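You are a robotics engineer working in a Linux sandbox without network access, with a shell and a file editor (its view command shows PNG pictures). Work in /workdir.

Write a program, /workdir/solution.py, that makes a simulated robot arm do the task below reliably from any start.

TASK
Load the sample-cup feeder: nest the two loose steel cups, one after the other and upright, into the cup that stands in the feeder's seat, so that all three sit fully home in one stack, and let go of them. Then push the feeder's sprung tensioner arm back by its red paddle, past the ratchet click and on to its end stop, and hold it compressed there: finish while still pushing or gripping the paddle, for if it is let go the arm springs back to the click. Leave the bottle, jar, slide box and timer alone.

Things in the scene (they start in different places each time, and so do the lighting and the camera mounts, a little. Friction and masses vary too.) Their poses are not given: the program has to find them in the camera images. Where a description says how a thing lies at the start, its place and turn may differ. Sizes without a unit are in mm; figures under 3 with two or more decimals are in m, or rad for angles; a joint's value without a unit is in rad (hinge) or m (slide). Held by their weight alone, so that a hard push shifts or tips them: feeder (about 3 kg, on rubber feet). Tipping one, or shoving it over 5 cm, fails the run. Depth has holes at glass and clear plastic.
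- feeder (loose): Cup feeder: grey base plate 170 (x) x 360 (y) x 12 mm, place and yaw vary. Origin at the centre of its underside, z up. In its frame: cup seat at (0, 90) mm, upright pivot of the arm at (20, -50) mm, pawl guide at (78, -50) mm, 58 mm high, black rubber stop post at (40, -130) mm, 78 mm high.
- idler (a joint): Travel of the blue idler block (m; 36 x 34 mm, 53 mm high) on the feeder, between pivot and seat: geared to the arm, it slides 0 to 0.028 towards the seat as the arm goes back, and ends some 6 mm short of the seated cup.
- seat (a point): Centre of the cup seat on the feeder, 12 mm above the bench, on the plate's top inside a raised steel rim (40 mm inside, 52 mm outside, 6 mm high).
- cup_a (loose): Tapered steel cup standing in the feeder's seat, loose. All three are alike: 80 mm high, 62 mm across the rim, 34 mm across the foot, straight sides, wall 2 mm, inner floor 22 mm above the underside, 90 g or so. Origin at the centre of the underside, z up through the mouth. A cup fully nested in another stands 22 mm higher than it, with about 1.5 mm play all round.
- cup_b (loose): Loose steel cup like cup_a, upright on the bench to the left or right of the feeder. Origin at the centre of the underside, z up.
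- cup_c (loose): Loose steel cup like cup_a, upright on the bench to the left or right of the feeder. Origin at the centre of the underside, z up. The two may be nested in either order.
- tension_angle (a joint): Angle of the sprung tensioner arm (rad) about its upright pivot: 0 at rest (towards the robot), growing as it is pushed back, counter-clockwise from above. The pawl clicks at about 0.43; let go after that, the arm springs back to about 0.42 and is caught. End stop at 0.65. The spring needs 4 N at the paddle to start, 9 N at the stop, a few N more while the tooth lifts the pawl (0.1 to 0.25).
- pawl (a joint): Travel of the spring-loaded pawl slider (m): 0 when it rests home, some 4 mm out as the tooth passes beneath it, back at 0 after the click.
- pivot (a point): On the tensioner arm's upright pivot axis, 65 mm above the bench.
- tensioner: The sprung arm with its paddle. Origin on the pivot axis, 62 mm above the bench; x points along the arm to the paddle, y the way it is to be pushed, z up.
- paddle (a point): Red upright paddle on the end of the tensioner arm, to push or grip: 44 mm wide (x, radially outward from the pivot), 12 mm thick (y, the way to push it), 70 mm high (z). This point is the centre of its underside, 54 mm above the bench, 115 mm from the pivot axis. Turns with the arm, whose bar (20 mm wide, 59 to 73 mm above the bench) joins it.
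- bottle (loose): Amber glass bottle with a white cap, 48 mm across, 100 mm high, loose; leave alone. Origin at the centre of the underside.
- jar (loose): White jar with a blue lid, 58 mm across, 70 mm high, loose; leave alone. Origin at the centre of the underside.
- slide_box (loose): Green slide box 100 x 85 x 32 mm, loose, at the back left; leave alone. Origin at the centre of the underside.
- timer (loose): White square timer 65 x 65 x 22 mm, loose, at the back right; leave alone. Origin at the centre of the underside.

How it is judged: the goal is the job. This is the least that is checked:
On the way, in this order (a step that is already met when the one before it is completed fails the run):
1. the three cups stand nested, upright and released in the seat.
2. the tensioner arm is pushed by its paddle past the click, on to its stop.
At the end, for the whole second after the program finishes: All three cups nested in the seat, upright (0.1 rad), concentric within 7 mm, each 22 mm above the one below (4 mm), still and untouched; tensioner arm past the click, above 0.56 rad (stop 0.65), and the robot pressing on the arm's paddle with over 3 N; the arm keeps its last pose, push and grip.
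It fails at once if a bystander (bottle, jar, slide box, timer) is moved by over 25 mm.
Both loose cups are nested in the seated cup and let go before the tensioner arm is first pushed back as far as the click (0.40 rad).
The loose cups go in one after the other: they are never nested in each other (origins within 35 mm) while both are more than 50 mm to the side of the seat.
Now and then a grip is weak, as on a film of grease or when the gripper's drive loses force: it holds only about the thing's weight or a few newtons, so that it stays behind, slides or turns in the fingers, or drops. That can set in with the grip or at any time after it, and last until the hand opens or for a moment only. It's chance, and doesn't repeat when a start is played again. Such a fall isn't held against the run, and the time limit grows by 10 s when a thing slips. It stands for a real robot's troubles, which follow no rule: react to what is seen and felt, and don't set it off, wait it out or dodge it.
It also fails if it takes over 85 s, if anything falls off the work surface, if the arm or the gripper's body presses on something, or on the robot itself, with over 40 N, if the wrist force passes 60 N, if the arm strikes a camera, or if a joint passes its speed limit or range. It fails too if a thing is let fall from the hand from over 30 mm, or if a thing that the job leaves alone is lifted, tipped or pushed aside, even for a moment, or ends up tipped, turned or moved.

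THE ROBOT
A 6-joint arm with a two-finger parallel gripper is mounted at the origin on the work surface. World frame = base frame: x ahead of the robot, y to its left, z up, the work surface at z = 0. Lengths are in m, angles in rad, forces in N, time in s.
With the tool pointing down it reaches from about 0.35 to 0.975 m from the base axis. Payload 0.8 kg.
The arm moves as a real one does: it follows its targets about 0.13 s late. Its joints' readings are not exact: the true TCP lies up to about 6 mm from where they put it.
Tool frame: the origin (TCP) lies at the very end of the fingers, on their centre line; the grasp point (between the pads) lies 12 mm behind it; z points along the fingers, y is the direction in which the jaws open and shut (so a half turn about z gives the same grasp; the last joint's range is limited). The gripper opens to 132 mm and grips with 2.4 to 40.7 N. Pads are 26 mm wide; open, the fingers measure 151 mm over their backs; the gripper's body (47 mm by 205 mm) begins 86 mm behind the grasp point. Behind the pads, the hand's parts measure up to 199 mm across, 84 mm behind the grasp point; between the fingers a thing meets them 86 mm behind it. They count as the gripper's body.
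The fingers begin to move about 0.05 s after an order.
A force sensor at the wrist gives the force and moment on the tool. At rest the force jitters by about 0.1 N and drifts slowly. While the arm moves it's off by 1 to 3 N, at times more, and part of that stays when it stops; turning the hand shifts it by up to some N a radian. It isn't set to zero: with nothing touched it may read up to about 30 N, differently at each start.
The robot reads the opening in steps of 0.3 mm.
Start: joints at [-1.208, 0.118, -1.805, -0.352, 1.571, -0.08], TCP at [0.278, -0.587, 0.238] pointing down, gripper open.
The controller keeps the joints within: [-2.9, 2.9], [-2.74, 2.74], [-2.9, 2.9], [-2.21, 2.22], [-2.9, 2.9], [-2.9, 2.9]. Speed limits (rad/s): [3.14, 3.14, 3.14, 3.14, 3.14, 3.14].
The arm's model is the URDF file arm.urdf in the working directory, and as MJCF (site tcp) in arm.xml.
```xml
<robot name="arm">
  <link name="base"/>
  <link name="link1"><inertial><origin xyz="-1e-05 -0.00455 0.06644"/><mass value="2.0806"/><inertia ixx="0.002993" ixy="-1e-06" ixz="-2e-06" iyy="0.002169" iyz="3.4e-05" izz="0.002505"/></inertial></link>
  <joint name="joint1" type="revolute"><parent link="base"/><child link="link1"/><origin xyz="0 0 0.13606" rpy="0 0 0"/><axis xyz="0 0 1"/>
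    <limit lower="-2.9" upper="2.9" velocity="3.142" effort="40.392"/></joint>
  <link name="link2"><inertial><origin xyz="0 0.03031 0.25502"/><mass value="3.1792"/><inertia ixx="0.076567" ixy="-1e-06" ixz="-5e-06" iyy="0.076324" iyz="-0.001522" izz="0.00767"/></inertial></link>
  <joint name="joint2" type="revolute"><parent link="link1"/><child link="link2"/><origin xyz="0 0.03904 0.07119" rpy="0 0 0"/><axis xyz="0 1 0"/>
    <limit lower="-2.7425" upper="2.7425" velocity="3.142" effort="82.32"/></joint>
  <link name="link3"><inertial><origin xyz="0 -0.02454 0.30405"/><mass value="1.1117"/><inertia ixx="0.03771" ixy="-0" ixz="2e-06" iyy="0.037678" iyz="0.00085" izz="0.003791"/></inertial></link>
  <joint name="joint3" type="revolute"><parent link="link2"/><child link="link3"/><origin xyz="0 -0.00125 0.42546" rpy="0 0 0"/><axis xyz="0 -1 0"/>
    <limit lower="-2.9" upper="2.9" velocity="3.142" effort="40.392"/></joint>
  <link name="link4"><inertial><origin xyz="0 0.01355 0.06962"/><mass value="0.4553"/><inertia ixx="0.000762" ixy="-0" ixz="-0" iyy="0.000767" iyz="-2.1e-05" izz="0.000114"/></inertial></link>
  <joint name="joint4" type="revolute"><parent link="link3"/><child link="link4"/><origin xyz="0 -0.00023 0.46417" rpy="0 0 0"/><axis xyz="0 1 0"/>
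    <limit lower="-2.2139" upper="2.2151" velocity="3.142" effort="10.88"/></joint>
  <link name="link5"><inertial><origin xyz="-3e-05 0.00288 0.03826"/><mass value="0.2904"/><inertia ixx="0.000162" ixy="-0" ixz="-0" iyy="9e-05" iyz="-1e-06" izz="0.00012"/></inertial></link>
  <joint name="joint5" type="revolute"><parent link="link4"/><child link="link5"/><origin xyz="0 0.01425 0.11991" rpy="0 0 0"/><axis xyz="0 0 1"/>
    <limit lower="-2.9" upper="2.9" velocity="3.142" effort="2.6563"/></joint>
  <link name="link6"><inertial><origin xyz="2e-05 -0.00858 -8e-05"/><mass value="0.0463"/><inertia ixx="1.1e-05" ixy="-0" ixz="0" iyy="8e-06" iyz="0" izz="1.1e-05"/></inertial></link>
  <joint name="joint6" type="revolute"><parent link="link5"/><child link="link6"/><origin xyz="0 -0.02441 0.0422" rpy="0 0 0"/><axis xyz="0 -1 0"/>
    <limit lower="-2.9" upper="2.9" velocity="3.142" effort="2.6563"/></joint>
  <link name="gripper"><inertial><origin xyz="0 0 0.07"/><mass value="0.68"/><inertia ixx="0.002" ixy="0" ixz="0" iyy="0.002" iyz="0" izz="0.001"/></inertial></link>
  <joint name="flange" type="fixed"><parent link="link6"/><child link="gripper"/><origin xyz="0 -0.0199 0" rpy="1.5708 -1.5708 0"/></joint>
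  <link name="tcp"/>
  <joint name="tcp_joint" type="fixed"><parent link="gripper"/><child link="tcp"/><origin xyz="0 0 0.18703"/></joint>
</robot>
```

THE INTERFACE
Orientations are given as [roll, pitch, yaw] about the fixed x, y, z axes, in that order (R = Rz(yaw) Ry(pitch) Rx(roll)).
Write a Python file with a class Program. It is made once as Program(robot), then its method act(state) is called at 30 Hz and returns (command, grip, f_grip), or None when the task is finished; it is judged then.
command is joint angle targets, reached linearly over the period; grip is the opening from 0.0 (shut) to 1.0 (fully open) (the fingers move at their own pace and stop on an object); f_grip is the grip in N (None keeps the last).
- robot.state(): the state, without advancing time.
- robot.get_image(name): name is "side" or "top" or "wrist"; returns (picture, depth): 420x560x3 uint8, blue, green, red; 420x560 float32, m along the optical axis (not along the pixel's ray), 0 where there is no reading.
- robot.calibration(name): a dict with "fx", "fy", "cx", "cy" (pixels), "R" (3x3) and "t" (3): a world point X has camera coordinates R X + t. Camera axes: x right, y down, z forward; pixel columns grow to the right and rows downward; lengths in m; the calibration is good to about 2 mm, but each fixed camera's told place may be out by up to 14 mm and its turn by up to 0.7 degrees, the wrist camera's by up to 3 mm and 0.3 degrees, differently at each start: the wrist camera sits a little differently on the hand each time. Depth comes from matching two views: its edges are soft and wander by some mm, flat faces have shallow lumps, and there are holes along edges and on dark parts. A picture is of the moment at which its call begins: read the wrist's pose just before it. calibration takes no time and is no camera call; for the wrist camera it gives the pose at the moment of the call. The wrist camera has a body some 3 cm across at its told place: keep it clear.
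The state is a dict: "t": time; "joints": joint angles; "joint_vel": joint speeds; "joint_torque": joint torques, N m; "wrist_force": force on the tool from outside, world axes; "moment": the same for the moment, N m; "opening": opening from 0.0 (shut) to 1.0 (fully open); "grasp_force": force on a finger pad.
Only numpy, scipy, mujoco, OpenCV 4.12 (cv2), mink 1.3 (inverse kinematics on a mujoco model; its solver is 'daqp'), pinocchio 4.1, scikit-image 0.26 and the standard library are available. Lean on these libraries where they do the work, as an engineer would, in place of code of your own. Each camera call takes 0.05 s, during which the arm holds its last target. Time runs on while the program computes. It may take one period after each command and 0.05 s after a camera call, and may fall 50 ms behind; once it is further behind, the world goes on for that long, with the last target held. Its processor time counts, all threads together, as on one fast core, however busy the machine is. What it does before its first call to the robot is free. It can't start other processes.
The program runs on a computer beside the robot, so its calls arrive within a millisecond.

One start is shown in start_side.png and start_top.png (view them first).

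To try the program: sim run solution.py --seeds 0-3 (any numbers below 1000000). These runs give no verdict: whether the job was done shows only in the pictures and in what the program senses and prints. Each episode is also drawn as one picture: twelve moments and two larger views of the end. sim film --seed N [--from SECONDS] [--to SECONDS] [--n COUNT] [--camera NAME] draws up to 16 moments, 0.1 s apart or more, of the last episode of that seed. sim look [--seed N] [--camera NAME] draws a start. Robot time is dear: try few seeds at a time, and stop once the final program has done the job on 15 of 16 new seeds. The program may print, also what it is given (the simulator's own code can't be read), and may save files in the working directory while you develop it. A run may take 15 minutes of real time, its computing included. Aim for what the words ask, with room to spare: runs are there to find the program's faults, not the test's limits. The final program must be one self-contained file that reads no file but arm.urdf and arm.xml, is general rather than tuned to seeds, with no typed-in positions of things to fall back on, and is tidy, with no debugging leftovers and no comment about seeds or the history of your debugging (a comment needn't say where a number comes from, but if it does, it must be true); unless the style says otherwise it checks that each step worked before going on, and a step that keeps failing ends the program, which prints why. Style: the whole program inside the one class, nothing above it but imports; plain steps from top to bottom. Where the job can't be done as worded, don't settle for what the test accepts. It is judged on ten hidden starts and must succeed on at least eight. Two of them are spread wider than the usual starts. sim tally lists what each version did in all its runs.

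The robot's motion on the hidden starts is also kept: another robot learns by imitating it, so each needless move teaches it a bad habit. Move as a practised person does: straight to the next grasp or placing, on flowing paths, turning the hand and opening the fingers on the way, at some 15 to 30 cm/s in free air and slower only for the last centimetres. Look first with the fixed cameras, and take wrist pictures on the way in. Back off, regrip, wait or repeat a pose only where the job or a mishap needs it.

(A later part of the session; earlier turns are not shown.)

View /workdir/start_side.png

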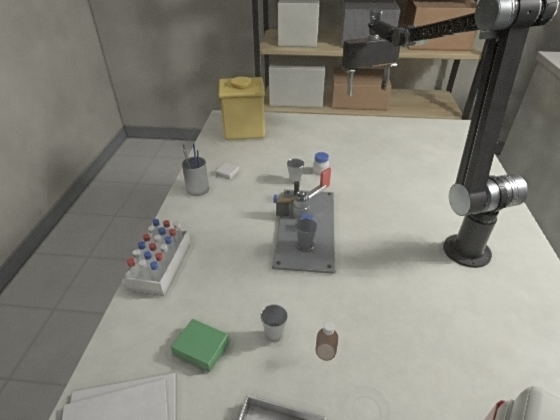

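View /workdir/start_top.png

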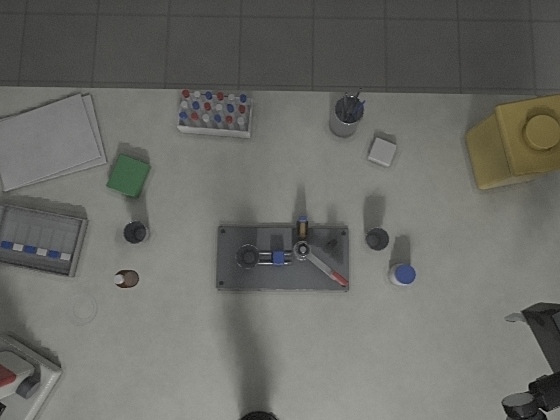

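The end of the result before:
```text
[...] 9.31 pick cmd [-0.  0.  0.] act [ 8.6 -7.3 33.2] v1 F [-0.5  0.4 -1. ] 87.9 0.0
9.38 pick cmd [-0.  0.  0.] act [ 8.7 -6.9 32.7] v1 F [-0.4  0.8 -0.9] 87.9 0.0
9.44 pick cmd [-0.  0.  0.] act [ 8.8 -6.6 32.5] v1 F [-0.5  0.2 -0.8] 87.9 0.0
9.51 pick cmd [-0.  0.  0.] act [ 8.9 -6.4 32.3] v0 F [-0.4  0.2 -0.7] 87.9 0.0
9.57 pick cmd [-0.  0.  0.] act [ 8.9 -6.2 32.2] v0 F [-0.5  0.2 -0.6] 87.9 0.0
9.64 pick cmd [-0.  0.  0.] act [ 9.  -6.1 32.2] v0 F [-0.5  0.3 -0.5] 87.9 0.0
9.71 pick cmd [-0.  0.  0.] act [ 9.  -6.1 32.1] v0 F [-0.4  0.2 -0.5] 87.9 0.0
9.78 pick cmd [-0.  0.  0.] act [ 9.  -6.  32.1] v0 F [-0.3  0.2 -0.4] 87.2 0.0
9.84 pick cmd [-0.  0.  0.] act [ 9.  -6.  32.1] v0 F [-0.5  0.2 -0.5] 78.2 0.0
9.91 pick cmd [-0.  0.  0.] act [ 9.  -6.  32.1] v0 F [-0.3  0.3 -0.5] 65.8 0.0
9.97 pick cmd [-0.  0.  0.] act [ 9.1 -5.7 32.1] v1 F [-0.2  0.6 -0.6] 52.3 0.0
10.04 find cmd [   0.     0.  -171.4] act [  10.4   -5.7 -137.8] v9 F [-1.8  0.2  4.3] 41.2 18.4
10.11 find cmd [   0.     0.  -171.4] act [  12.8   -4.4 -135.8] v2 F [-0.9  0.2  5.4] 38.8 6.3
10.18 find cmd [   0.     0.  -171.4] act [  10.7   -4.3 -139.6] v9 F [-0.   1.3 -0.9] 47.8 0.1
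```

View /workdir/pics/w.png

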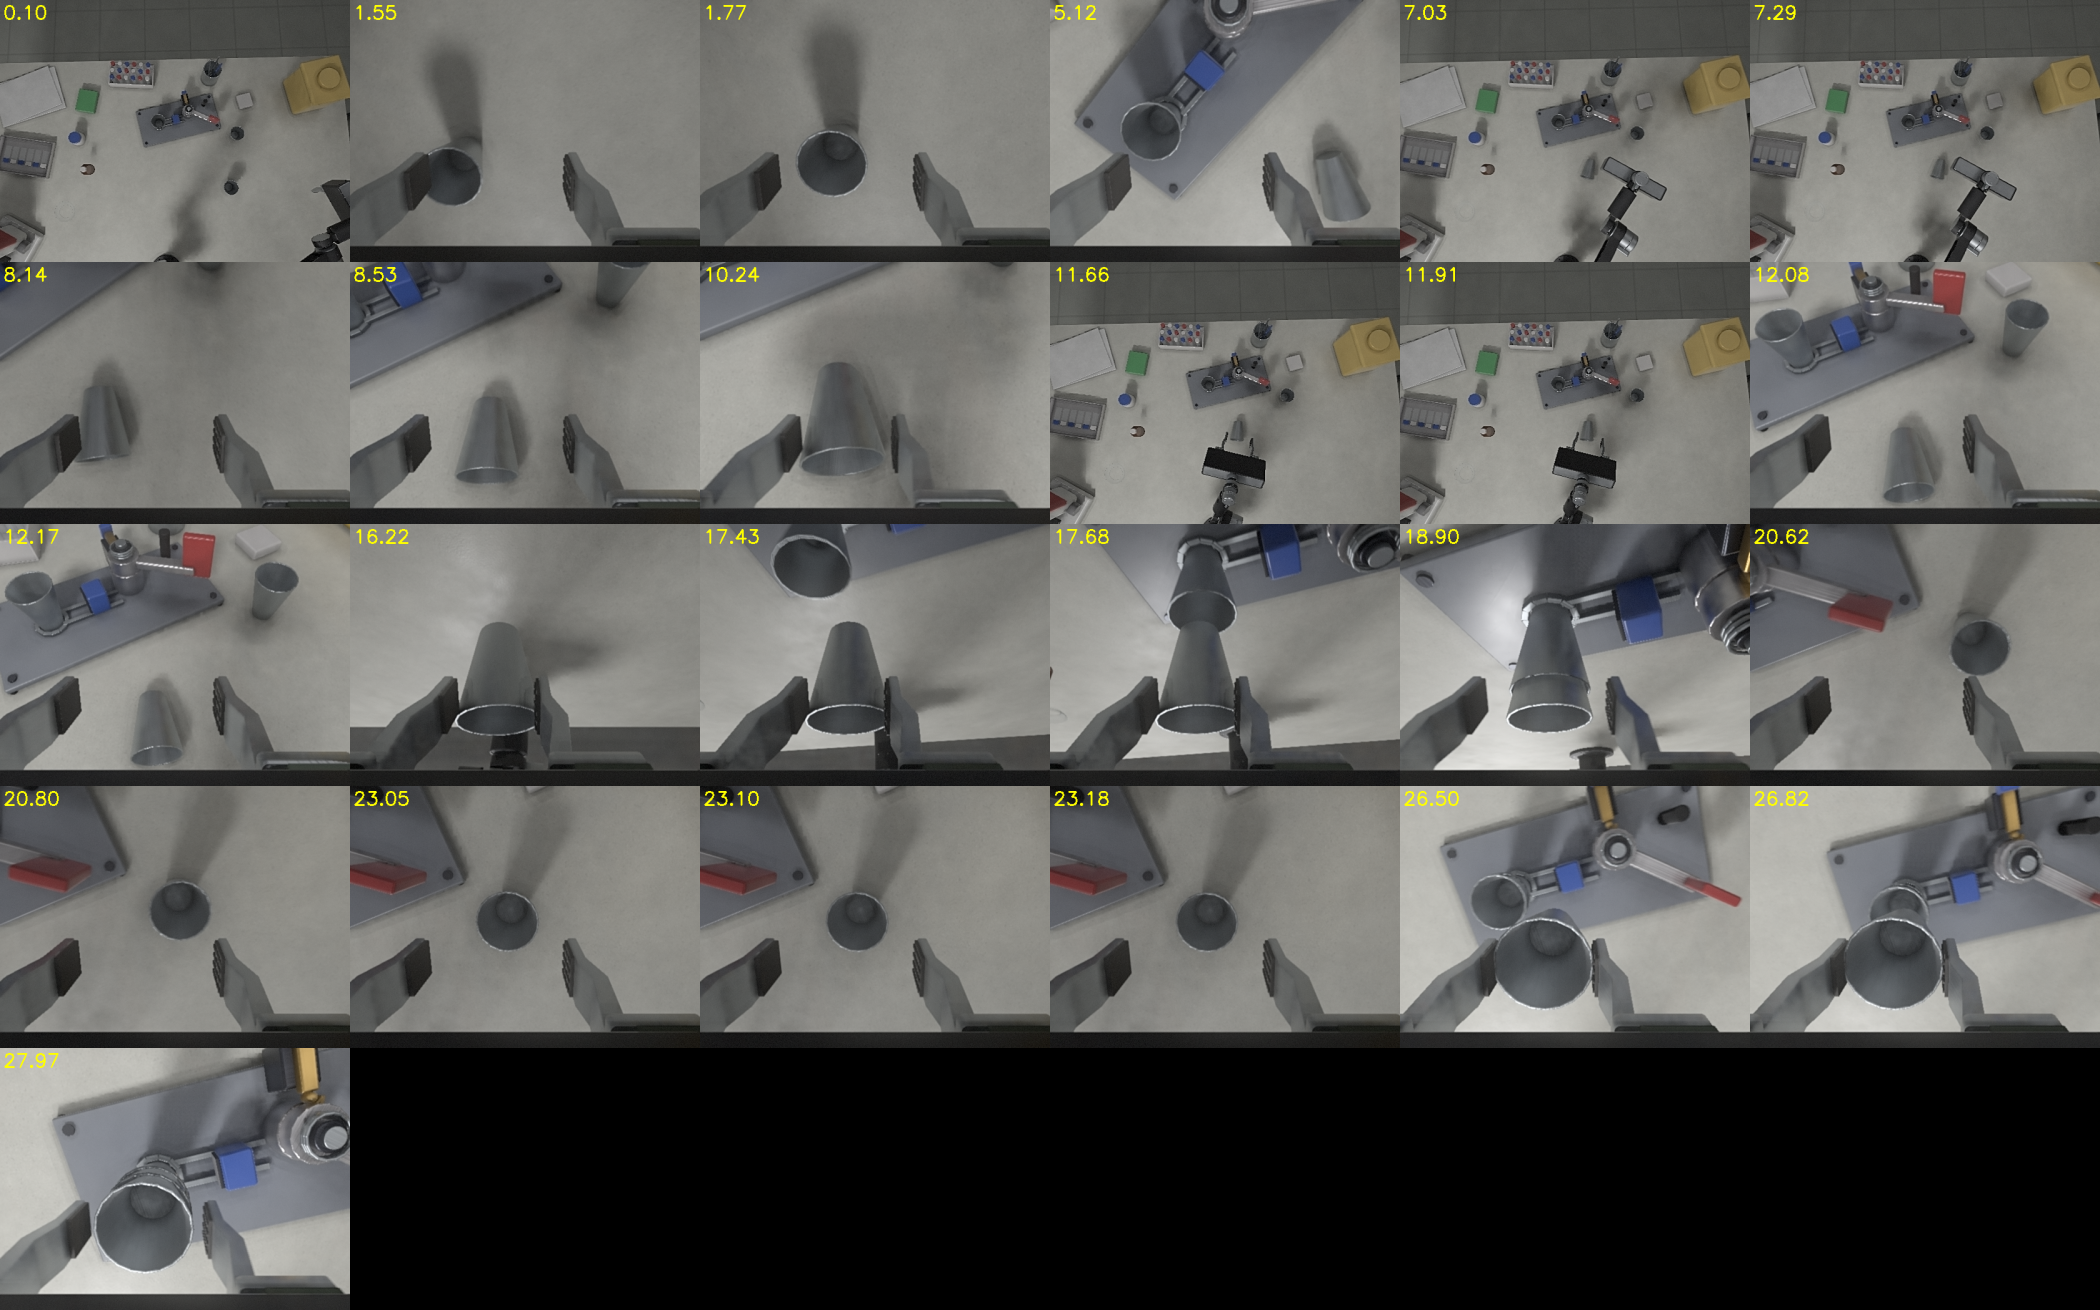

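```bash
cd /workdir; cat > dev/ed.py <<'E'
class Ed:
    def __init__(s,p): s.p=p; s.s=open(p).read()
    def between(s,a,b,new):
        i=s.s.index(a); j=s.s.index(b,i); s.s=s.s[:i]+new+s.s[j:]
    def rep(s,a,b):
        assert s.s.count(a)==1,(a,s.s.count(a)); s.s=s.s.replace(a,b)
    def save(s): open(s.p,'w').write(s.s)
E
PYTHONPATH=dev python - <<'E'
from ed import Ed
e=Ed('solution.py')
e.between("    def recount_stack","    def search(",'''    def recount_stack(self, points, eye):
        """Counts the stack from above: a dropped cup may have joined it or knocked it over."""
        seat = self.stack - (self.stacked - 1) * self.FLOOR * self.UP
        column = points[(self.apart(points, seat) < self.RIM_RADIUS) & (points[..., 2] < 0.18)]
        if len(column) < 300:
            return
        for count in range(3 - len(self.loose), 0, -1):
            foot = seat + (count - 1) * self.FLOOR * self.UP
            cup = self.fit_cup(column, eye, (foot, self.UP), scatter=0.003)
            if cup and np.linalg.norm(cup[0] - foot) < 0.007 and self.agreement(column, eye, cup) > 0.6:
                self.stack, self.stacked = foot, count
                return
        if column[:, 2].max() < seat[2] + self.CUP_HEIGHT - 0.008:
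            self.stack, self.stacked = seat - self.FLOOR * self.UP, 0

''')
e.rep("self.recount_stack(points + self.shifted)","self.recount_stack(points + self.shifted, eye + self.shifted)")
e.between("    def choose_grasp","    def room_for_hand",'''    def choose_grasp(self, cup, fallen):
        """Lean and yaw of the hand: room round the fingers first, then little turning."""
        radial = self.bearing(cup[0])
        things = self.things()
        if fallen:
            # Leaning towards the mouth shares the turn upright between grasping and nesting.
            options = [(side * lean, radial + self.wrap(self.bearing(side * cup[1]) - radial))
                       for side in (1, -1) for lean in (0.8, 0.65, 0.5, 0.35)]
            options = [option for option in options if self.can_reach(self.grasp_pose(cup, *option))]
            if not options:
                raise RuntimeError("the dropped cup lies out of reach")
        else:
            options = [(0.0, yaw) for yaw in radial + np.radians(np.arange(-100, 101, 10))]
            things = things[self.apart(things, cup[0]) > 0.045]

        def cost(option):
            lean, yaw = option
            room = self.room_for_hand(self.grasp_pose(cup, lean, yaw), things)
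            turning = abs(yaw - self.pose[5]) + abs(yaw - self.yaw_to_see_stack(cup[0], yaw))
            return -min(room, 0.03) + 0.002 * turning + 0.001 * abs(yaw - radial) - 0.01 * abs(lean)

        return min(options, key=cost)

    def choose_nest_yaw(self):
        """A yaw with the stack in view; a leaning hand needs room and reach before that."""
        best = self.yaw_to_see_stack(self.pose, self.pose[5])
        if abs(self.pose[4]) < 0.2:
            return best
        options = [yaw for yaw in np.linspace(-2.1, 2.1, 13) if self.can_reach(self.nest_pose(yaw))]
        return min(options, default=best, key=lambda yaw: 0.003 * abs(yaw - best)
                   - min(self.room_for_hand(self.nest_pose(yaw), self.obstacles), 0.03))

''')
e.rep("yaw = self.yaw_to_see_stack(self.pose, self.pose[5])\n        looks","yaw = self.choose_nest_yaw()\n        looks")
e.rep('''        jaw = self.CUP_OPENING / 2
''','''        obstacles = obstacles[self.apart(obstacles, pose) < 0.28]
        jaw = self.CUP_OPENING / 2
''')
e.between("    def solve_joints","    # ------------------------------------------------------------------ touch",'''    def next_joints(self):
        """Joint targets for self.pose, kept well under the joints' speed limit."""
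        before = self.commanded.q
        self.solve(self.commanded, self.pose, iterations=3)
        change = self.commanded.q - before
        self.commanded.update(before + change / max(1.0, np.abs(change).max() / (self.JOINT_SPEED * self.DT)))
        return self.commanded.q

    def can_reach(self, pose):
        trial = mink.Configuration(self.commanded.model, self.commanded.q)
        for part in np.linspace(self.pose, pose, 6)[1:]:
            self.solve(trial, part, iterations=3)
        return np.abs(self.tcp_task.compute_error(trial)).max() < 0.002 and np.abs(trial.q).max() < 2.8

    def solve(self, arm, pose, iterations):
        rotation = mink.SO3.from_rpy_radians(*pose[3:])
        self.tcp_task.set_target(mink.SE3.from_rotation_and_translation(rotation, pose[:3]))
        for _ in range(iterations):
            arm.integrate_inplace(mink.solve_ik(arm, [self.tcp_task], 1.0, "daqp", 1e-5, limits=self.limits), 1.0)

''')
e.rep("return self.solve_joints(),","return self.next_joints(),")
e.rep("SPEED, ACCELERATION = 0.28, 0.7","SPEED, ACCELERATION, JOINT_SPEED = 0.28, 0.7, 2.0")
e.save()
e=Ed('dev/wrap.py')
e.rep("def recount_stack(s,p):\n        super().recount_stack(p)","def recount_stack(s,p,e):\n        super().recount_stack(p,e)")
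e.save()
E
cat > dev/off3.py <<'E'
from off import *
for i in range(16):
    d=load(i); p=Program(Fake(d)); p.calibrate_wrist_camera(); p.survey(); p.loose=[]
    d['top']=d['top2']; _,P,e=p.fixed_view('top'); st=p.stack.copy()
    p.stack=st+[0,0,.022]; p.stacked=2; p.recount_stack(P,e)
    col=P[(p.apart(P,st)<0.031)]
    print(i,p.stacked,len(col),(col[:,2].max()-st[2])*1e3)
E
OMP_NUM_THREADS=1 python dev/off3.py;  sim run dev/drop.py --seeds 5,9,10,11 2>&1 | grep -v "fit pick moved\|fit nest moved"
```

```text
0 1 525 73.14938031562541
1 1 503 71.47327031329387
2 1 454 74.75803873241081
3 1 419 69.65312794132208
4 1 507 73.47361462859226
5 1 515 72.09563658161133
6 1 472 73.88590448897057
7 1 483 74.00455148165139
8 1 443 76.07120882152098
9 1 473 73.64643244750762
10 1 451 75.76276632081344
11 1 495 77.94021990222113
12 1 481 75.16024599273183
13 1 484 72.2690190845295
14 1 426 76.3548469935082
15 1 423 73.02839324448098
seed 5: ran (23.0 s, 0.38 s of it while the program computed)
  peaks (forces smoothed over 0.04 s; joint_speed as a share of its limit): {'wrist_N': 3.87, 'joint_speed': 0.36}
  printed:
    0.00 tag 601_126 mount [ 2.9  0.5 -0.1]
    2.54 picked True gap 60.2 yaw -0.68 err [-0.1 -0.7  0.5]
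    2.54 will drop at 4.30
    The cup slipped out of the fingers.
    4.78 nested False held [-0.5 -0.5 64.5] [   0.1   -0.2 -100. ] err [ -41.9 -169.5  129.7]
    5.28   fit find moved [ -1.3   4.7 -19.8] axis [ -0.3  -1.5 100. ]
    5.28 home False 1
    5.28   fit find NONE
    7.16   recount 1
    7.16   search top [ 552.7 -110.1   12.6] [ 5.6 -1.  99.8]
    7.42   recount 1
    7.42   search top [ 554.4 -106.1   12.4] [ 3.7 -6.7 99.7]
    9.75 picked True gap 60.9 yaw -0.54 err [0.4 0.3 0.5]
    12.92 home True 2
    12.92 nested True held [-1.4 -0.4 64.3] [   0.2    0.1 -100. ] err [1.1 0.4 1.3]
    15.80 picked True gap 60.2 yaw 1.04 err [ 0.9 -0.   0.8]
    15.80 will drop at 17.23
    The cup slipped out of the fingers.
    16.30 nested False held [-0.5 -0.8 64.8] [   0.2    0.1 -100. ] err [-99.1 285.1 -24. ]
    16.80   fit find NONE
    16.80 home False 2
    16.80   fit find moved [-3.2 -0.5 -0.1] axis [ -0.1  -1.7 100. ]
    18.35 picked True gap 60.6 yaw 0.87 err [0.5 0.3 0.7]
    21.62 home True 3
    21.62 nested True held [-0.6 -0.4 64.4] [   0.3    0.2 -100. ] err [1.3 0.  1.6]
    Done: three cups nested, tensioner held on its stop.
seed 9: ran (22.47 s, 0.38 s of it while the program computed)
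  peaks (forces smoothed over 0.04 s; joint_speed as a share of its limit): {'wrist_N': 4.06, 'joint_speed': 0.62}
  printed:
    0.00 tag 644_27 mount [ 1.2  1.1 -1.6]
    2.77 picked True gap 59.5 yaw -0.65 err [0.6 0.1 0.6]
    2.77 will drop at 5.18
    The cup slipped out of the fingers.
    5.64 nested False held [ 0.  -0.1 64.5] [  -0.9   -0.3 -100. ] err [ 4.4 -1.2 21.7]
    6.01   fit find moved [-3.6 -6.5  2.9] axis [-17.1 -19.1  96.7]
    6.01 home False 1
    6.01   fit find NONE
    8.32   recount 2
    10.51 picked True gap 59.9 yaw -0.51 err [ 0.4 -0.3  0.6]
    10.51 will drop at 11.37
    The cup slipped out of the fingers.
    11.84 nested False held [-0.6 -0.1 64.6] [   0.1    0.  -100. ] err [ -38.3 -245.9  113.5]
    12.34   fit find moved [  0.3  -3.8 -25.2] axis [ 0.6  5.9 99.8]
    12.34 home False 2
    12.34   fit find NONE
    12.59   recount 2
    12.59   search top [ 575.4 -306.9   22.9] [ -5.2 -98.9  13.6]
    12.84   recount 2
    12.84   search top [ 576.5 -305.4   22.2] [ -7.4 -98.9  13.1]
    15.91 before turn [45.4 -0.3 55.8] [-57.1  -0.  -82.1]
    17.88   fit turn moved [-0.1 -1.2 -0.8] axis [-2.1 -6.  99.8]
    17.88 turned True [44.8 -0.4 57.1] [-57.6   0.  -81.7]
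    17.88 picked True gap 60.9 yaw 1.50 err [7.3 9.5 2. ]
    21.09 home True 3
    21.09 nested True held [43.3 -0.5 58.2] [-55.7   0.2 -83.1] err [ 1.2 -1.1  1.6]
    Done: three cups nested, tensioner held on its stop.
seed 10: ran (25.22 s, 0.39 s of it while the program computed)
  peaks (forces smoothed over 0.04 s; joint_speed as a share of its limit): {'wrist_N': 7.36, 'joint_speed': 0.49}
  printed:
    0.00 tag 612_27 mount [-0.5 -2.1 -0. ]
    2.65 picked True gap 59.9 yaw -0.66 err [ 0.1 -0.5  0.8]
    2.65 will drop at 4.33
    The cup slipped out of the fingers.
    4.78 nested False held [-0.6 -0.4 64.8] [   0.2    0.1 -100. ] err [-49.  -54.3 119.9]
    5.25   fit find moved [ -1.4  12.5 -17.9] axis [ -0.1  -0.6 100. ]
    5.25 home False 1
    5.25   fit find NONE
    7.17   recount 1
    7.17   search top [492.3 -39.3  15.8] [-57.6  79.8  17.7]
    7.42   recount 1
    7.42   search top [492.7 -40.2  15.9] [-58.1  80.   14.7]
    10.12 before turn [46.4  0.9 55.5] [-57.   -0.3 -82.2]
    12.09   fit turn moved [ 0.4 -0.7 -1.6] axis [-0.3  7.1 99.8]
    12.09 turned True [48.   1.  56.4] [-58.5  -1.7 -81.1]
    12.09 picked True gap 60.9 yaw -0.96 err [ -6.6 -12.   -7.5]
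    14.24 home True 2
    14.24 nested True held [45.9  1.3 57.2] [-56.   -2.1 -82.8] err [1.3 0.6 1.4]
    17.23 picked True gap 60.2 yaw -0.74 err [0.  0.9 0.8]
    17.23 will drop at 17.56
    The cup slipped out of the fingers.
    18.02 nested False held [ 0.6  0.8 64.8] [   0.    -0.1 -100. ] err [-90.7 367.9  46.3]
    18.49   fit find NONE
    18.49 home False 2
    18.49   fit find moved [-0.9  3.8  0.2] axis [ -0.3  -1.  100. ]
    20.21 picked True gap 59.5 yaw -0.55 err [0.  0.5 0.5]
    23.84 home True 3
    23.84 nested True held [-1.  -1.3 65.2] [   1.9    1.2 -100. ] err [-1.1  2.  -1.3]
    Done: three cups nested, tensioner held on its stop.
seed 11: ran (41.39 s, 1.27 s of it while the program computed)
  peaks (forces smoothed over 0.04 s; joint_speed as a share of its limit): {'wrist_N': 24.34, 'joint_speed': 0.66}
  printed:
    0.00 tag 645_133 mount [-1.4  0.7  0.4]
    2.34 picked True gap 60.9 yaw -0.78 err [-0.3 -0.8  0.5]
    2.34 will drop at 4.32
    The cup slipped out of the fingers.
    4.78 nested False held [-0.4 -0.7 64.5] [   0.1   -0.1 -100. ] err [ -60.9 -194.7  130.3]
    5.28   fit find moved [  6.2  -0.4 -17.6] axis [  0.2   0.7 100. ]
    5.28 home False 1
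    5.28   fit find NONE
    7.19   recount 1
    7.19   search top [ 569.4 -103.3   12.8] [ 1.3 -5.5 99.8]
    7.47   recount 1
    7.47   search top [ 569.2 -103.3   12.1] [ 0.9 -5.6 99.8]
    9.69 picked True gap 60.2 yaw -0.70 err [ 2.5 -0.6  3.3]
    12.86 home True 2
    12.86 nested True held [ 0.3  3.4 66.5] [ -1.3  -4.8 -99.9] err [1.6 0.2 2. ]
    15.54 picked True gap 59.9 yaw -0.08 err [0.6 0.  0.7]
    15.54 will drop at 16.78
    The cup slipped out of the fingers.
    17.24 nested False held [-0.7  0.1 64.7] [   0.1   -0.1 -100. ] err [-16.7  71.2  97.1]
    17.74   fit find moved [ -0.4   1.1 -21.8] axis [ -0.2  -1.1 100. ]
    17.74 home False 2
    17.74   fit find NONE
    19.82   recount 2
    19.82   search top [628.  250.9  19.6] [25.2 94.8 19.4]
    20.08   recount 2
    20.08   search top [628.6 251.6  20.9] [24.2 95.6 16.3]
    The fingers have no firm hold of the cup.
    24.56 picked False gap 4.2 yaw -1.79 err [22.  -7.1 19.4]
    24.76   fit find NONE
    24.76 home False 2
    24.76   fit find NONE
    26.18   recount 2
    26.18   search top [629.9 245.5  21.4] [66.7 73.3 13.5]
    26.43   recount 2
    26.43   search top [629.8 247.1  20. ] [68.7 70.5 17.9]
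    The hand came down on something.
    29.35 picked False gap 87.9 yaw 0.83 err [ 6.2 -3.1 17.2]
    29.55   fit find NONE
    29.55 home False 2
    29.55   fit find moved [-4.6 -7.3 -1.9] axis [65.8 73.1 17.9]
    30.87 before turn [-42.    4.5  73.5] [ 57.6   1.5 -81.7]
    The cup slipped out of the fingers.
    31.00 turned False [-42.    4.5  73.5] [ 57.6   1.5 -81.7]
    31.00 picked False gap 38.8 yaw 0.84 err [   5.4   10.6 -151.2]
    31.40   fit find NONE
    31.40 home False 2
    31.40   fit find NONE
    32.75   recount 2
    32.75   search top [630.2 238.7  21.1] [37.6 91.5 14.8]
    33.02   recount 2
    33.02   search top [629.7 242.1  20.8] [39.6 90.3 16.7]
    35.29 before turn [-42.9  -1.6  59. ] [ 57.1  -0.5 -82.1]
    37.26   fit turn moved [ 4.8 -3.6 -0.9] axis [-5.6  4.5 99.7]
    37.26 turned True [-44.9   4.2  59. ] [ 55.5  -5.7 -83. ]
    37.26 picked True gap 60.9 yaw 1.20 err [ 3.2 -6.2  2.6]
    40.01 home True 3
    40.01 nested True held [-45.    4.4  58.8] [ 55.8  -6.  -82.8] err [0.8 0.4 1.7]
    Done: three cups nested, tensioner held on its stop.
seed 5 drawn, picture: /workdir/pics/film_33_5.png
seed 9 drawn, picture: /workdir/pics/film_33_9.png
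seed 10 drawn, picture: /workdir/pics/film_33_10.png
seed 11 drawn, picture: /workdir/pics/film_33_11.png
4 run
```

```bash
cd /workdir; sim film --seed 11 --from 21.5 --to 36 --n 16 --camera side; sim film --seed 11 --from 21.5 --to 36 --n 16 --camera wrist; python dev/a2.py 645_133 22.0 24.6 2
```

```text
picture: /workdir/pics/part_3_11.png
picture: /workdir/pics/part_4_11.png
22.06 pick cmd [ -50.1 -105.   145. ] act [ -71.5 -141.8  142. ] v25 F [-0.3  1.2 -0.6] 87.9 0.0
22.12 pick cmd [-43.1 -90.2 144.2] act [ -64.4 -127.1  141.2] v25 F [-2.3 -0.4  0.2] 87.9 0.0
22.19 pick cmd [-36.  -75.5 143.4] act [ -57.2 -112.4  140.6] v24 F [-0.2 -0.3  0. ] 87.9 0.0
22.26 pick cmd [-29.  -60.8 141.9] act [-50.1 -97.7 139.8] v25 F [ 0.1 -0.4 -1. ] 87.9 0.0
22.32 pick cmd [-22.  -46.2 139.1] act [-42.8 -82.9 139.2] v25 F [-0.8  0.6 -0.9] 87.9 0.0
22.39 pick cmd [-15.4 -33.1 135.8] act [-35.2 -68.9 139.4] v25 F [-0.5  0.7 -0.7] 87.9 0.0
22.51 pick cmd [ -9.7 -21.  129.3] act [-25.3 -46.5 136.2] v13 F [ 0.1 -0.5  0.2] 87.9 0.0
22.57 pick cmd [ -5.4 -11.7 121.3] act [-21.4 -34.5 132.7] v21 F [ 0.8  0.2 -0. ] 87.9 0.0
22.64 pick cmd [ -2.4  -5.3 112.1] act [-16.6 -22.4 127.9] v22 F [-0.4  0.1 -1. ] 87.9 0.0
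22.76 pick cmd [ -0.5  -1.1 102. ] act [-10.8  -5.8 114.7] v18 F [-0.1  1.7 -1.7] 87.9 0.0
22.82 pick cmd [ 0.1  0.2 89.5] act [-10.2  -2.7 107.8] v12 F [-0.8  0.5 -0.3] 87.9 0.0
22.89 pick cmd [ 0.1  0.1 74.6] act [ -5.9   0.2 101.6] v12 F [ 0.3  0.6 -0.1] 87.9 0.0
22.96 pick cmd [ 0.   0.1 57.8] act [-4.9  2.1 91.6] v17 F [0.8 1.7 1.4] 87.9 0.0
23.02 pick cmd [ 0.   0.1 41.8] act [-3.9  3.6 78.2] v21 F [-2.   1.9 -0.6] 87.9 0.0
23.09 pick cmd [ 0.   0.  28.5] act [-0.   4.3 65.8] v20 F [0.8 0.4 0.7] 87.9 0.0
23.16 pick cmd [ 0.   0.  18.4] act [ 0.9  4.3 51.3] v23 F [0.1 1.5 0.5] 87.9 0.0
23.23 pick cmd [ 0.  0. 11.] act [-0.6  3.6 35.9] v22 F [-1.1  0.7 -1.3] 87.9 0.0
23.29 pick cmd [0.  0.  5.6] act [-1.   3.2 24. ] v16 F [ 0.3  0.7 -1.6] 87.9 0.0
23.36 pick cmd [0. 0. 2.] act [ 3.3  1.  19.6] v12 F [-0.4 -0.4  3.3] 87.9 1.5
23.43 pick cmd [0.  0.  0.4] act [ 8.   1.4 18.3] v6 F [-1.7  0.7  8.4] 87.9 4.3
23.49 pick cmd [0. 0. 0.] act [11.1  1.4 17.7] v5 F [-2.2  1.1 10.7] 87.9 5.7
23.56 pick cmd [0. 0. 0.] act [12.2  1.3 17.3] v1 F [-3.3  0.2 11.9] 87.9 6.3
23.62 pick cmd [0. 0. 0.] act [13.   1.4 17.2] v1 F [-3.2  0.5 12.5] 87.9 6.4
23.69 pick cmd [0. 0. 0.] act [13.2  1.4 17.2] v0 F [-3.   0.4 12.3] 87.9 6.3
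23.76 pick cmd [0. 0. 0.] act [13.2  1.4 17.1] v0 F [-3.   0.3 12.3] 87.9 6.3
23.82 pick cmd [0. 0. 0.] act [13.2  1.4 17.2] v0 F [-3.2  0.3 12.2] 87.9 6.3
23.89 pick cmd [0. 0. 0.] act [13.2  1.4 17.1] v0 F [-3.1  0.2 12.4] 87.9 6.3
23.96 pick cmd [0. 0. 0.] act [13.2  1.4 17.2] v0 F [-3.   0.1 12.3] 87.9 6.3
24.02 pick cmd [0. 0. 0.] act [13.2  1.4 17.2] v0 F [-2.9  0.1 12.3] 87.9 6.3
24.09 pick cmd [0. 0. 0.] act [13.6  1.2 17.2] v1 F [-2.  -0.  11.3] 87.2 5.6
24.16 pick cmd [0. 0. 0.] act [16.9  0.1 17.3] v6 F [2.5 1.2 8.1] 78.2 4.4
24.23 pick cmd [0. 0. 0.] act [18.  -1.7 17.6] v3 F [1.3 1.6 9.4] 65.8 4.9
24.29 pick cmd [0. 0. 0.] act [19.8 -4.2 18. ] v5 F [1.3 1.  9.9] 52.3 5.2
24.36 pick cmd [0. 0. 0.] act [21.2 -6.6 18.4] v4 F [ 1.9  1.1 10. ] 38.8 5.3
24.43 pick cmd [0. 0. 0.] act [21.9 -8.1 18.8] v2 F [ 2.2  0.3 10.8] 24.9 5.6
24.49 pick cmd [0. 0. 0.] act [22.  -7.6 19.2] v1 F [ 1.9  0.4 11.7] 11.4 5.9
24.56 find cmd [0. 0. 0.] act [22.  -7.1 19.4] v1 F [ 1.7  0.8 11.9] 4.2 20.7
```

View /workdir/pics/part_4_11.png

View /workdir/pics/part_3_11.png

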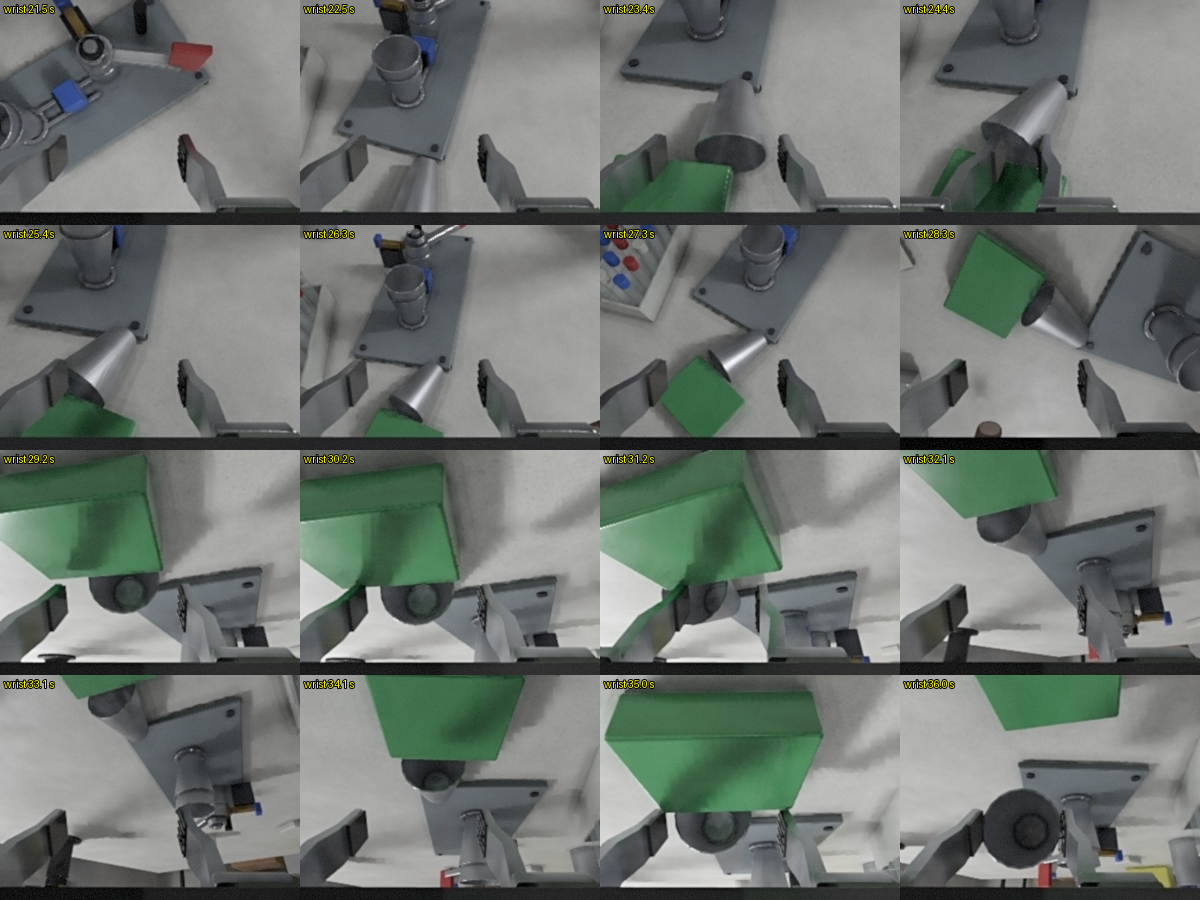

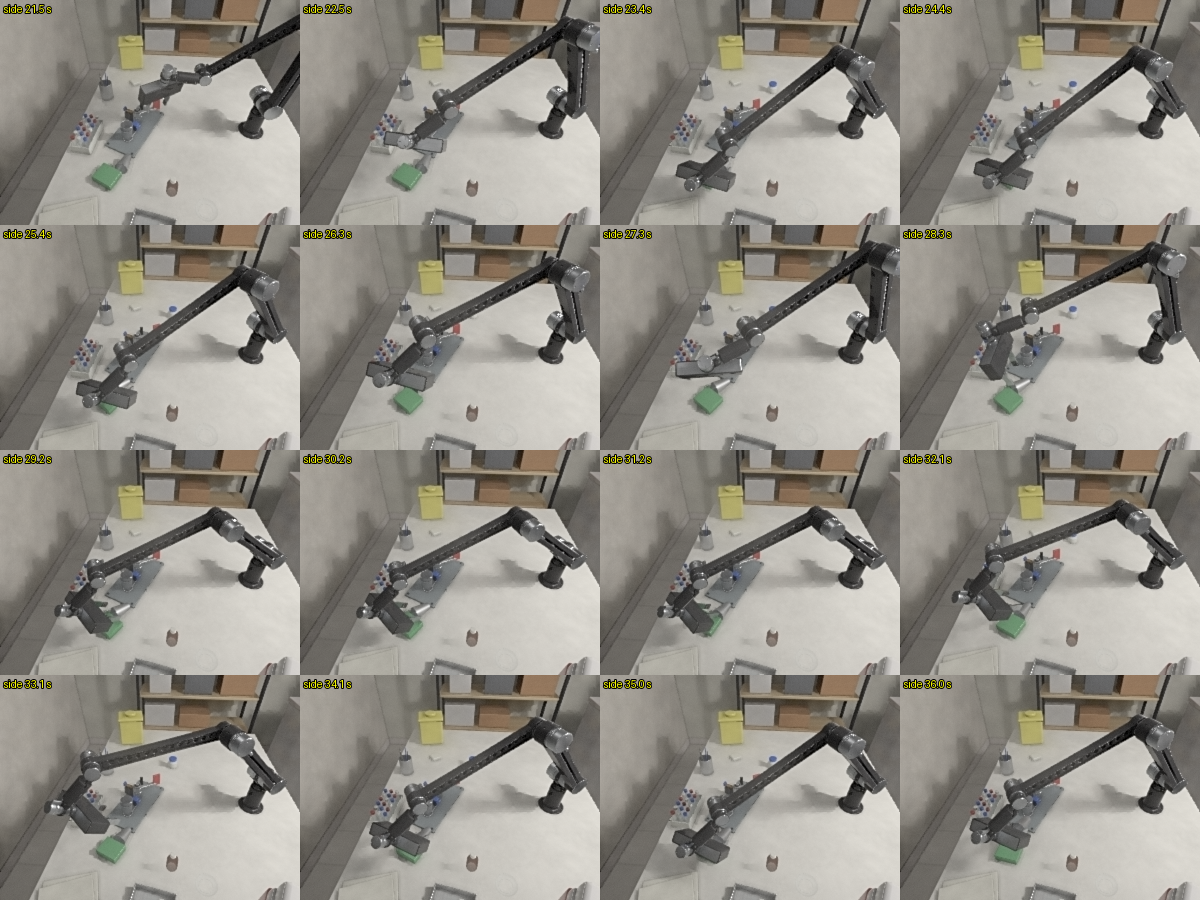

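```bash
cd /workdir; PYTHONPATH=dev python - <<'E'
from ed import Ed
e=Ed('solution.py')
e.between("            if self.upward_jolt() > 12.0:","        self.opening = 0.0\n        yield from self.wait_until(self.is_firm",'''            if self.upward_jolt() > 10.0:
                break
            yield
        else:
            yield from self.wait_until(lambda: self.height_over_goal() < 0.003 or self.upward_jolt() > 6.0, 0.5)
        if self.height_over_goal() > 0.006:
            print("The hand came down on something.")
            self.stop_descent()
            return False

''')
e.rep("self.wait_until(lambda: self.tcp()[0][2] < self.pose[2] + 0.001, 0.2)","self.wait_until(lambda: self.height_over_goal() < 0.001, 0.2)")
e.rep("    def gap(self):","    def height_over_goal(self):\n        return self.tcp()[0][2] - self.goal[2]\n\n    def gap(self):")
e.rep("and position[2] > self.goal[2] + 0.03:","and self.height_over_goal() > 0.03:")
e.rep('''            position = self.tcp()[0]
            if looks and self.apart(position, self.goal) < looks[0] and self''','''            if looks and self.apart(self.tcp()[0], self.goal) < looks[0] and self''')
e.rep("            self.dbg = (self.pivot, self.rest_bearing, angle)\n","")
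e.rep("seat[2] + self.CUP_HEIGHT - 0.008","seat[2] + self.CUP_HEIGHT - 0.014")
e.rep("if cup and np.linalg.norm(cup[0] - foot) < 0.007 and","if cup and np.linalg.norm(cup[0] - foot) < 0.006 and")
e.save()
e=Ed('dev/wrap.py')
e.rep("    def feel_paddle(s,u):\n","    def push_pose(s,a):\n        if a not in (0.0,s.PUSH_START): s.dbg=(s.pivot,s.rest_bearing,a)\n        return super().push_pose(a)\n    def feel_paddle(s,u):\n")
e.save()
E
rm logs/*; sim run dev/wrap.py --seeds 20-27 2>&1 > /tmp/o.txt; grep -v "fit pick\|fit nest moved\|paddle True\|picture" /tmp/o.txt; cat > dev/a4.py <<'E'
from u import *
import mujoco,sys,os
np.set_printoptions(precision=1,suppress=True,linewidth=200)
m=mujoco.MjModel.from_xml_path('/workdir/arm.xml');D=mujoco.MjData(m)
for f in sorted(glob.glob('/workdir/logs/*.pkl'),key=os.path.getmtime):
    log,_=pickle.load(open(f,'rb')); X=[]
    for st,*_ in log:
        D.qpos[:]=st['joints'];mujoco.mj_kinematics(m,D);X.append(D.site_xpos[0].copy())
    X=np.array(X); G=np.array([l[3][:3] for l in log]); ph=np.array([l[4] for l in log]); E=X-G; lat=np.hypot(E[:,0],E[:,1])
    gf=np.array([l[0]['grasp_force'] for l in log]); cmd=np.array([l[1][1] for l in log]); t=np.array([l[0]['t'] for l in log])
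    n=(ph=='nest')&(lat<0.03)&(E[:,2]<0.058)&(E[:,2]>-0.002); p=(ph=='pick')&(lat<0.03)&(E[:,2]<0.02)
    tn=(ph=='tension')&np.array([l[5] is None for l in log])&(lat<0.03)&(E[:,2]<0.042)
    hold=(ph=='nest')&(cmd==0)
    F=np.array([l[0]['wrist_force'] for l in log])
    print(os.path.basename(f),'nest margin %.1f'%((0.0015+0.175*E[n,2]-lat[n]).min()*1e3),'at entry %.1f'%(lat[n&(E[:,2]>0.04)].max()*1e3),'pick lat %.1f'%(lat[p].max()*1e3),'paddle lat %.1f'%(lat[tn].max()*1e3),'min grip %.1f'%gf[hold].min(),'Fz range in nest %.1f'%np.ptp(F[n,2]),'T %.1f'%t[-1])
E
python dev/a4.py
```

```text
seed 20: ran (17.97 s, 0.09 s of it while the program computed)
  peaks (forces smoothed over 0.04 s; joint_speed as a share of its limit): {'wrist_N': 18.09, 'joint_speed': 0.45}
  printed:
    0.00 tag 651_36 mount [ 0.9 -0.1 -2.4]
    2.67 picked True gap 59.9 yaw -0.61 err [-0.4 -1.2  0.5]
    6.51 home True 2
    6.51 nested True held [ 0.2 -1.3 64.5] [  -0.5    1.2 -100. ] err [1.5 0.3 1.7]
    9.32 picked True gap 59.5 yaw -0.14 err [-0.   0.9  0.8]
    12.62 home True 3
    12.62 nested True held [ 0.8  0.1 64.9] [  -0.1   -0.7 -100. ] err [ 1.1 -0.1  1.4]
    16.68 pushed True angle 0.650 force 9.6
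    Done: three cups nested, tensioner held on its stop.
seed 21: ran (18.02 s, 0.14 s of it while the program computed)
  peaks (forces smoothed over 0.04 s; joint_speed as a share of its limit): {'wrist_N': 13.94, 'joint_speed': 0.51}
  printed:
    0.00 tag 662_-1 mount [ 1.9 -0.1 -1.9]
    2.83 picked True gap 60.6 yaw -0.74 err [0.9 0.7 0.8]
    6.42 home True 2
    6.42 nested True held [ 0.1  0.5 64.9] [  -0.5   -1.1 -100. ] err [ 1.2 -0.1  1.5]
    9.21 picked True gap 60.9 yaw -0.54 err [0.2 0.9 0.9]
    12.51 home True 3
    12.51 nested True held [-0.4  0.3 64.8] [   1.2   -0.8 -100. ] err [ 1.  -0.1  1.3]
    16.73 pushed True angle 0.669 force 8.1
    Done: three cups nested, tensioner held on its stop.
seed 22: ran (18.47 s, 0.18 s of it while the program computed)
  peaks (forces smoothed over 0.04 s; joint_speed as a share of its limit): {'wrist_N': 19.21, 'joint_speed': 0.47}
  printed:
    0.00 tag 642_74 mount [-0.3  0.1  0.3]
    3.47 picked True gap 60.9 yaw -0.39 err [ 0.5 -1.1  1. ]
    7.00 home True 2
    7.00 nested True held [-1.2 -0.6 64.8] [  -0.1    0.3 -100. ] err [1.2 0.3 1.5]
    9.75 picked True gap 60.2 yaw 0.30 err [0.8 0.1 0.9]
    13.05 home True 3
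    13.05 nested True held [ 1.1 -0.3 64.2] [  -2.8    0.  -100. ] err [0.9 0.2 1.2]
    17.17 pushed True angle 0.650 force 11.2
    Done: three cups nested, tensioner held on its stop.
seed 23: ran (17.63 s, 0.1 s of it while the program computed)
  peaks (forces smoothed over 0.04 s; joint_speed as a share of its limit): {'wrist_N': 17.44, 'joint_speed': 0.55}
  printed:
    0.00 tag 681_147 mount [ 0.6  0.2 -2.5]
    4.52 picked True gap 59.5 yaw -1.02 err [0.4 0.2 0.8]
    6.88 home False 1
    The cup is not home in the stack.
    6.88 nested False held [-0.2 -0.  65. ] [   0.4   -0.4 -100. ] err [ 0.9  0.6 56.2]
    7.10   fit find moved [ 0.8 -0.3  0.2] axis [ -0.4  -1.  100. ]
    7.10 home True 2
    9.25 picked True gap 59.5 yaw -0.99 err [ 0.7 -0.2  0.8]
    12.22 home True 3
    12.22 nested True held [-0.6  0.  65. ] [   0.4   -0.5 -100. ] err [1.3 0.1 1.6]
    16.33 pushed True angle 0.663 force 11.2
    Done: three cups nested, tensioner held on its stop.
seed 24: ran (18.52 s, 0.11 s of it while the program computed)
  peaks (forces smoothed over 0.04 s; joint_speed as a share of its limit): {'wrist_N': 15.04, 'joint_speed': 0.37}
  printed:
    0.00 tag 487_50 mount [ 3.6 -2.6 -0.9]
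    2.66 picked True gap 59.9 yaw -0.69 err [-0.1 -1.4  1. ]
    6.76 home True 2
    6.76 nested True held [ 0.1 -1.  64.9] [  -1.6    1.  -100. ] err [0.9 0.9 1.1]
    9.68 picked True gap 59.9 yaw 0.55 err [1.  0.2 1. ]
    13.11 home True 3
    13.11 nested True held [-0.3 -0.7 65.2] [  -1.2    0.7 -100. ] err [ 1.5 -0.5  1.6]
    17.23 pushed True angle 0.653 force 8.7
    Done: three cups nested, tensioner held on its stop.
seed 25: ran (17.68 s, 0.1 s of it while the program computed)
  peaks (forces smoothed over 0.04 s; joint_speed as a share of its limit): {'wrist_N': 13.77, 'joint_speed': 0.4}
  printed:
    0.00 tag 617_-15 mount [-0.1 -2.1 -0.9]
    2.78 picked True gap 60.9 yaw -0.61 err [ 0.3 -1.   1. ]
    6.42 home True 2
    6.42 nested True held [-0.9 -0.6 65. ] [  -0.4    0.4 -100. ] err [ 0.9 -0.5  1.2]
    9.10 picked True gap 60.9 yaw -0.07 err [ 1.3 -0.5  1.1]
    12.30 home True 3
    12.30 nested True held [-0.  -0.6 65.3] [  -1.7    0.4 -100. ] err [1.4 0.  1.7]
    16.38 pushed True angle 0.655 force 8.5
    Done: three cups nested, tensioner held on its stop.
seed 26: ran (17.51 s, 0.09 s of it while the program computed)
  peaks (forces smoothed over 0.04 s; joint_speed as a share of its limit): {'wrist_N': 16.08, 'joint_speed': 0.35}
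  printed:
    0.00 tag 475_121 mount [-1.2 -0.8 -1.1]
    2.64 picked True gap 59.9 yaw -0.68 err [ 0.4 -0.1  0.8]
    6.41 home True 2
    6.41 nested True held [-0.1  0.  64.8] [  -0.5   -0.4 -100. ] err [1.  0.9 1.4]
    9.03 picked True gap 60.9 yaw -0.09 err [0.7 0.3 1. ]
    12.16 home True 3
    12.16 nested True held [-0.1 -1.5 64.6] [   1.3    1.6 -100. ] err [1.1 0.6 1.4]
    16.21 pushed True angle 0.662 force 9.6
    Done: three cups nested, tensioner held on its stop.
seed 27: ran (22.07 s, 0.1 s of it while the program computed)
  peaks (forces smoothed over 0.04 s; joint_speed as a share of its limit): {'wrist_N': 11.15, 'joint_speed': 0.51}
  printed:
    0.00 tag 674_182 mount [0.9 1.6 0.3]
    2.25 picked True gap 59.5 yaw -0.84 err [1.1 0.2 0.8]
    The cup slipped out of the fingers.
    2.72 nested False held [-0.7  1.  64.8] [   0.2    0.  -100. ] err [-312.9 -600.    -8.6]
    3.25   fit find NONE
    3.25 home False 1
    3.25   fit find moved [-2.2  2.8 -0.2] axis [ -0.1   0.8 100. ]
    4.70 picked True gap 59.5 yaw -0.86 err [ 0.2 -0.7  0.8]
    9.47 home True 2
    9.47 nested True held [ 0.3 -0.6 64.7] [  -1.2    0.4 -100. ] err [1.1 0.3 1.4]
    12.55 picked True gap 60.6 yaw -0.33 err [-0.6  1.2  0.8]
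    16.08 home True 3
    16.08 nested True held [ 2.4 -0.1 64.3] [  -1.7   -0.4 -100. ] err [ 1.3 -0.   1.7]
    20.77 pushed True angle 0.762 force 9.2
    Done: three cups nested, tensioner held on its stop.
8 run
681_147.pkl nest margin 0.0 at entry 11.5 pick lat 6.3 paddle lat 1.4 min grip 19.5 Fz range in nest 9.4 T 16.3
662_-1.pkl nest margin 0.2 at entry 7.0 pick lat 3.7 paddle lat 3.4 min grip 20.0 Fz range in nest 3.0 T 16.7
651_36.pkl nest margin 0.3 at entry 8.9 pick lat 2.7 paddle lat 1.0 min grip 19.4 Fz range in nest 3.0 T 16.6
642_74.pkl nest margin -1.7 at entry 6.5 pick lat 4.7 paddle lat 2.1 min grip 20.0 Fz range in nest 4.1 T 17.1
617_-15.pkl nest margin -1.1 at entry 3.5 pick lat 4.2 paddle lat 2.9 min grip 20.0 Fz range in nest 2.6 T 16.4
487_50.pkl nest margin 0.3 at entry 3.2 pick lat 5.1 paddle lat 3.5 min grip 20.0 Fz range in nest 2.9 T 17.2
475_121.pkl nest margin 0.6 at entry 4.1 pick lat 3.6 paddle lat 4.0 min grip 10.7 Fz range in nest 4.4 T 16.2
674_182.pkl nest margin 0.2 at entry 6.2 pick lat 5.4 paddle lat 1.5 min grip 0.0 Fz range in nest 4.2 T 20.7
```

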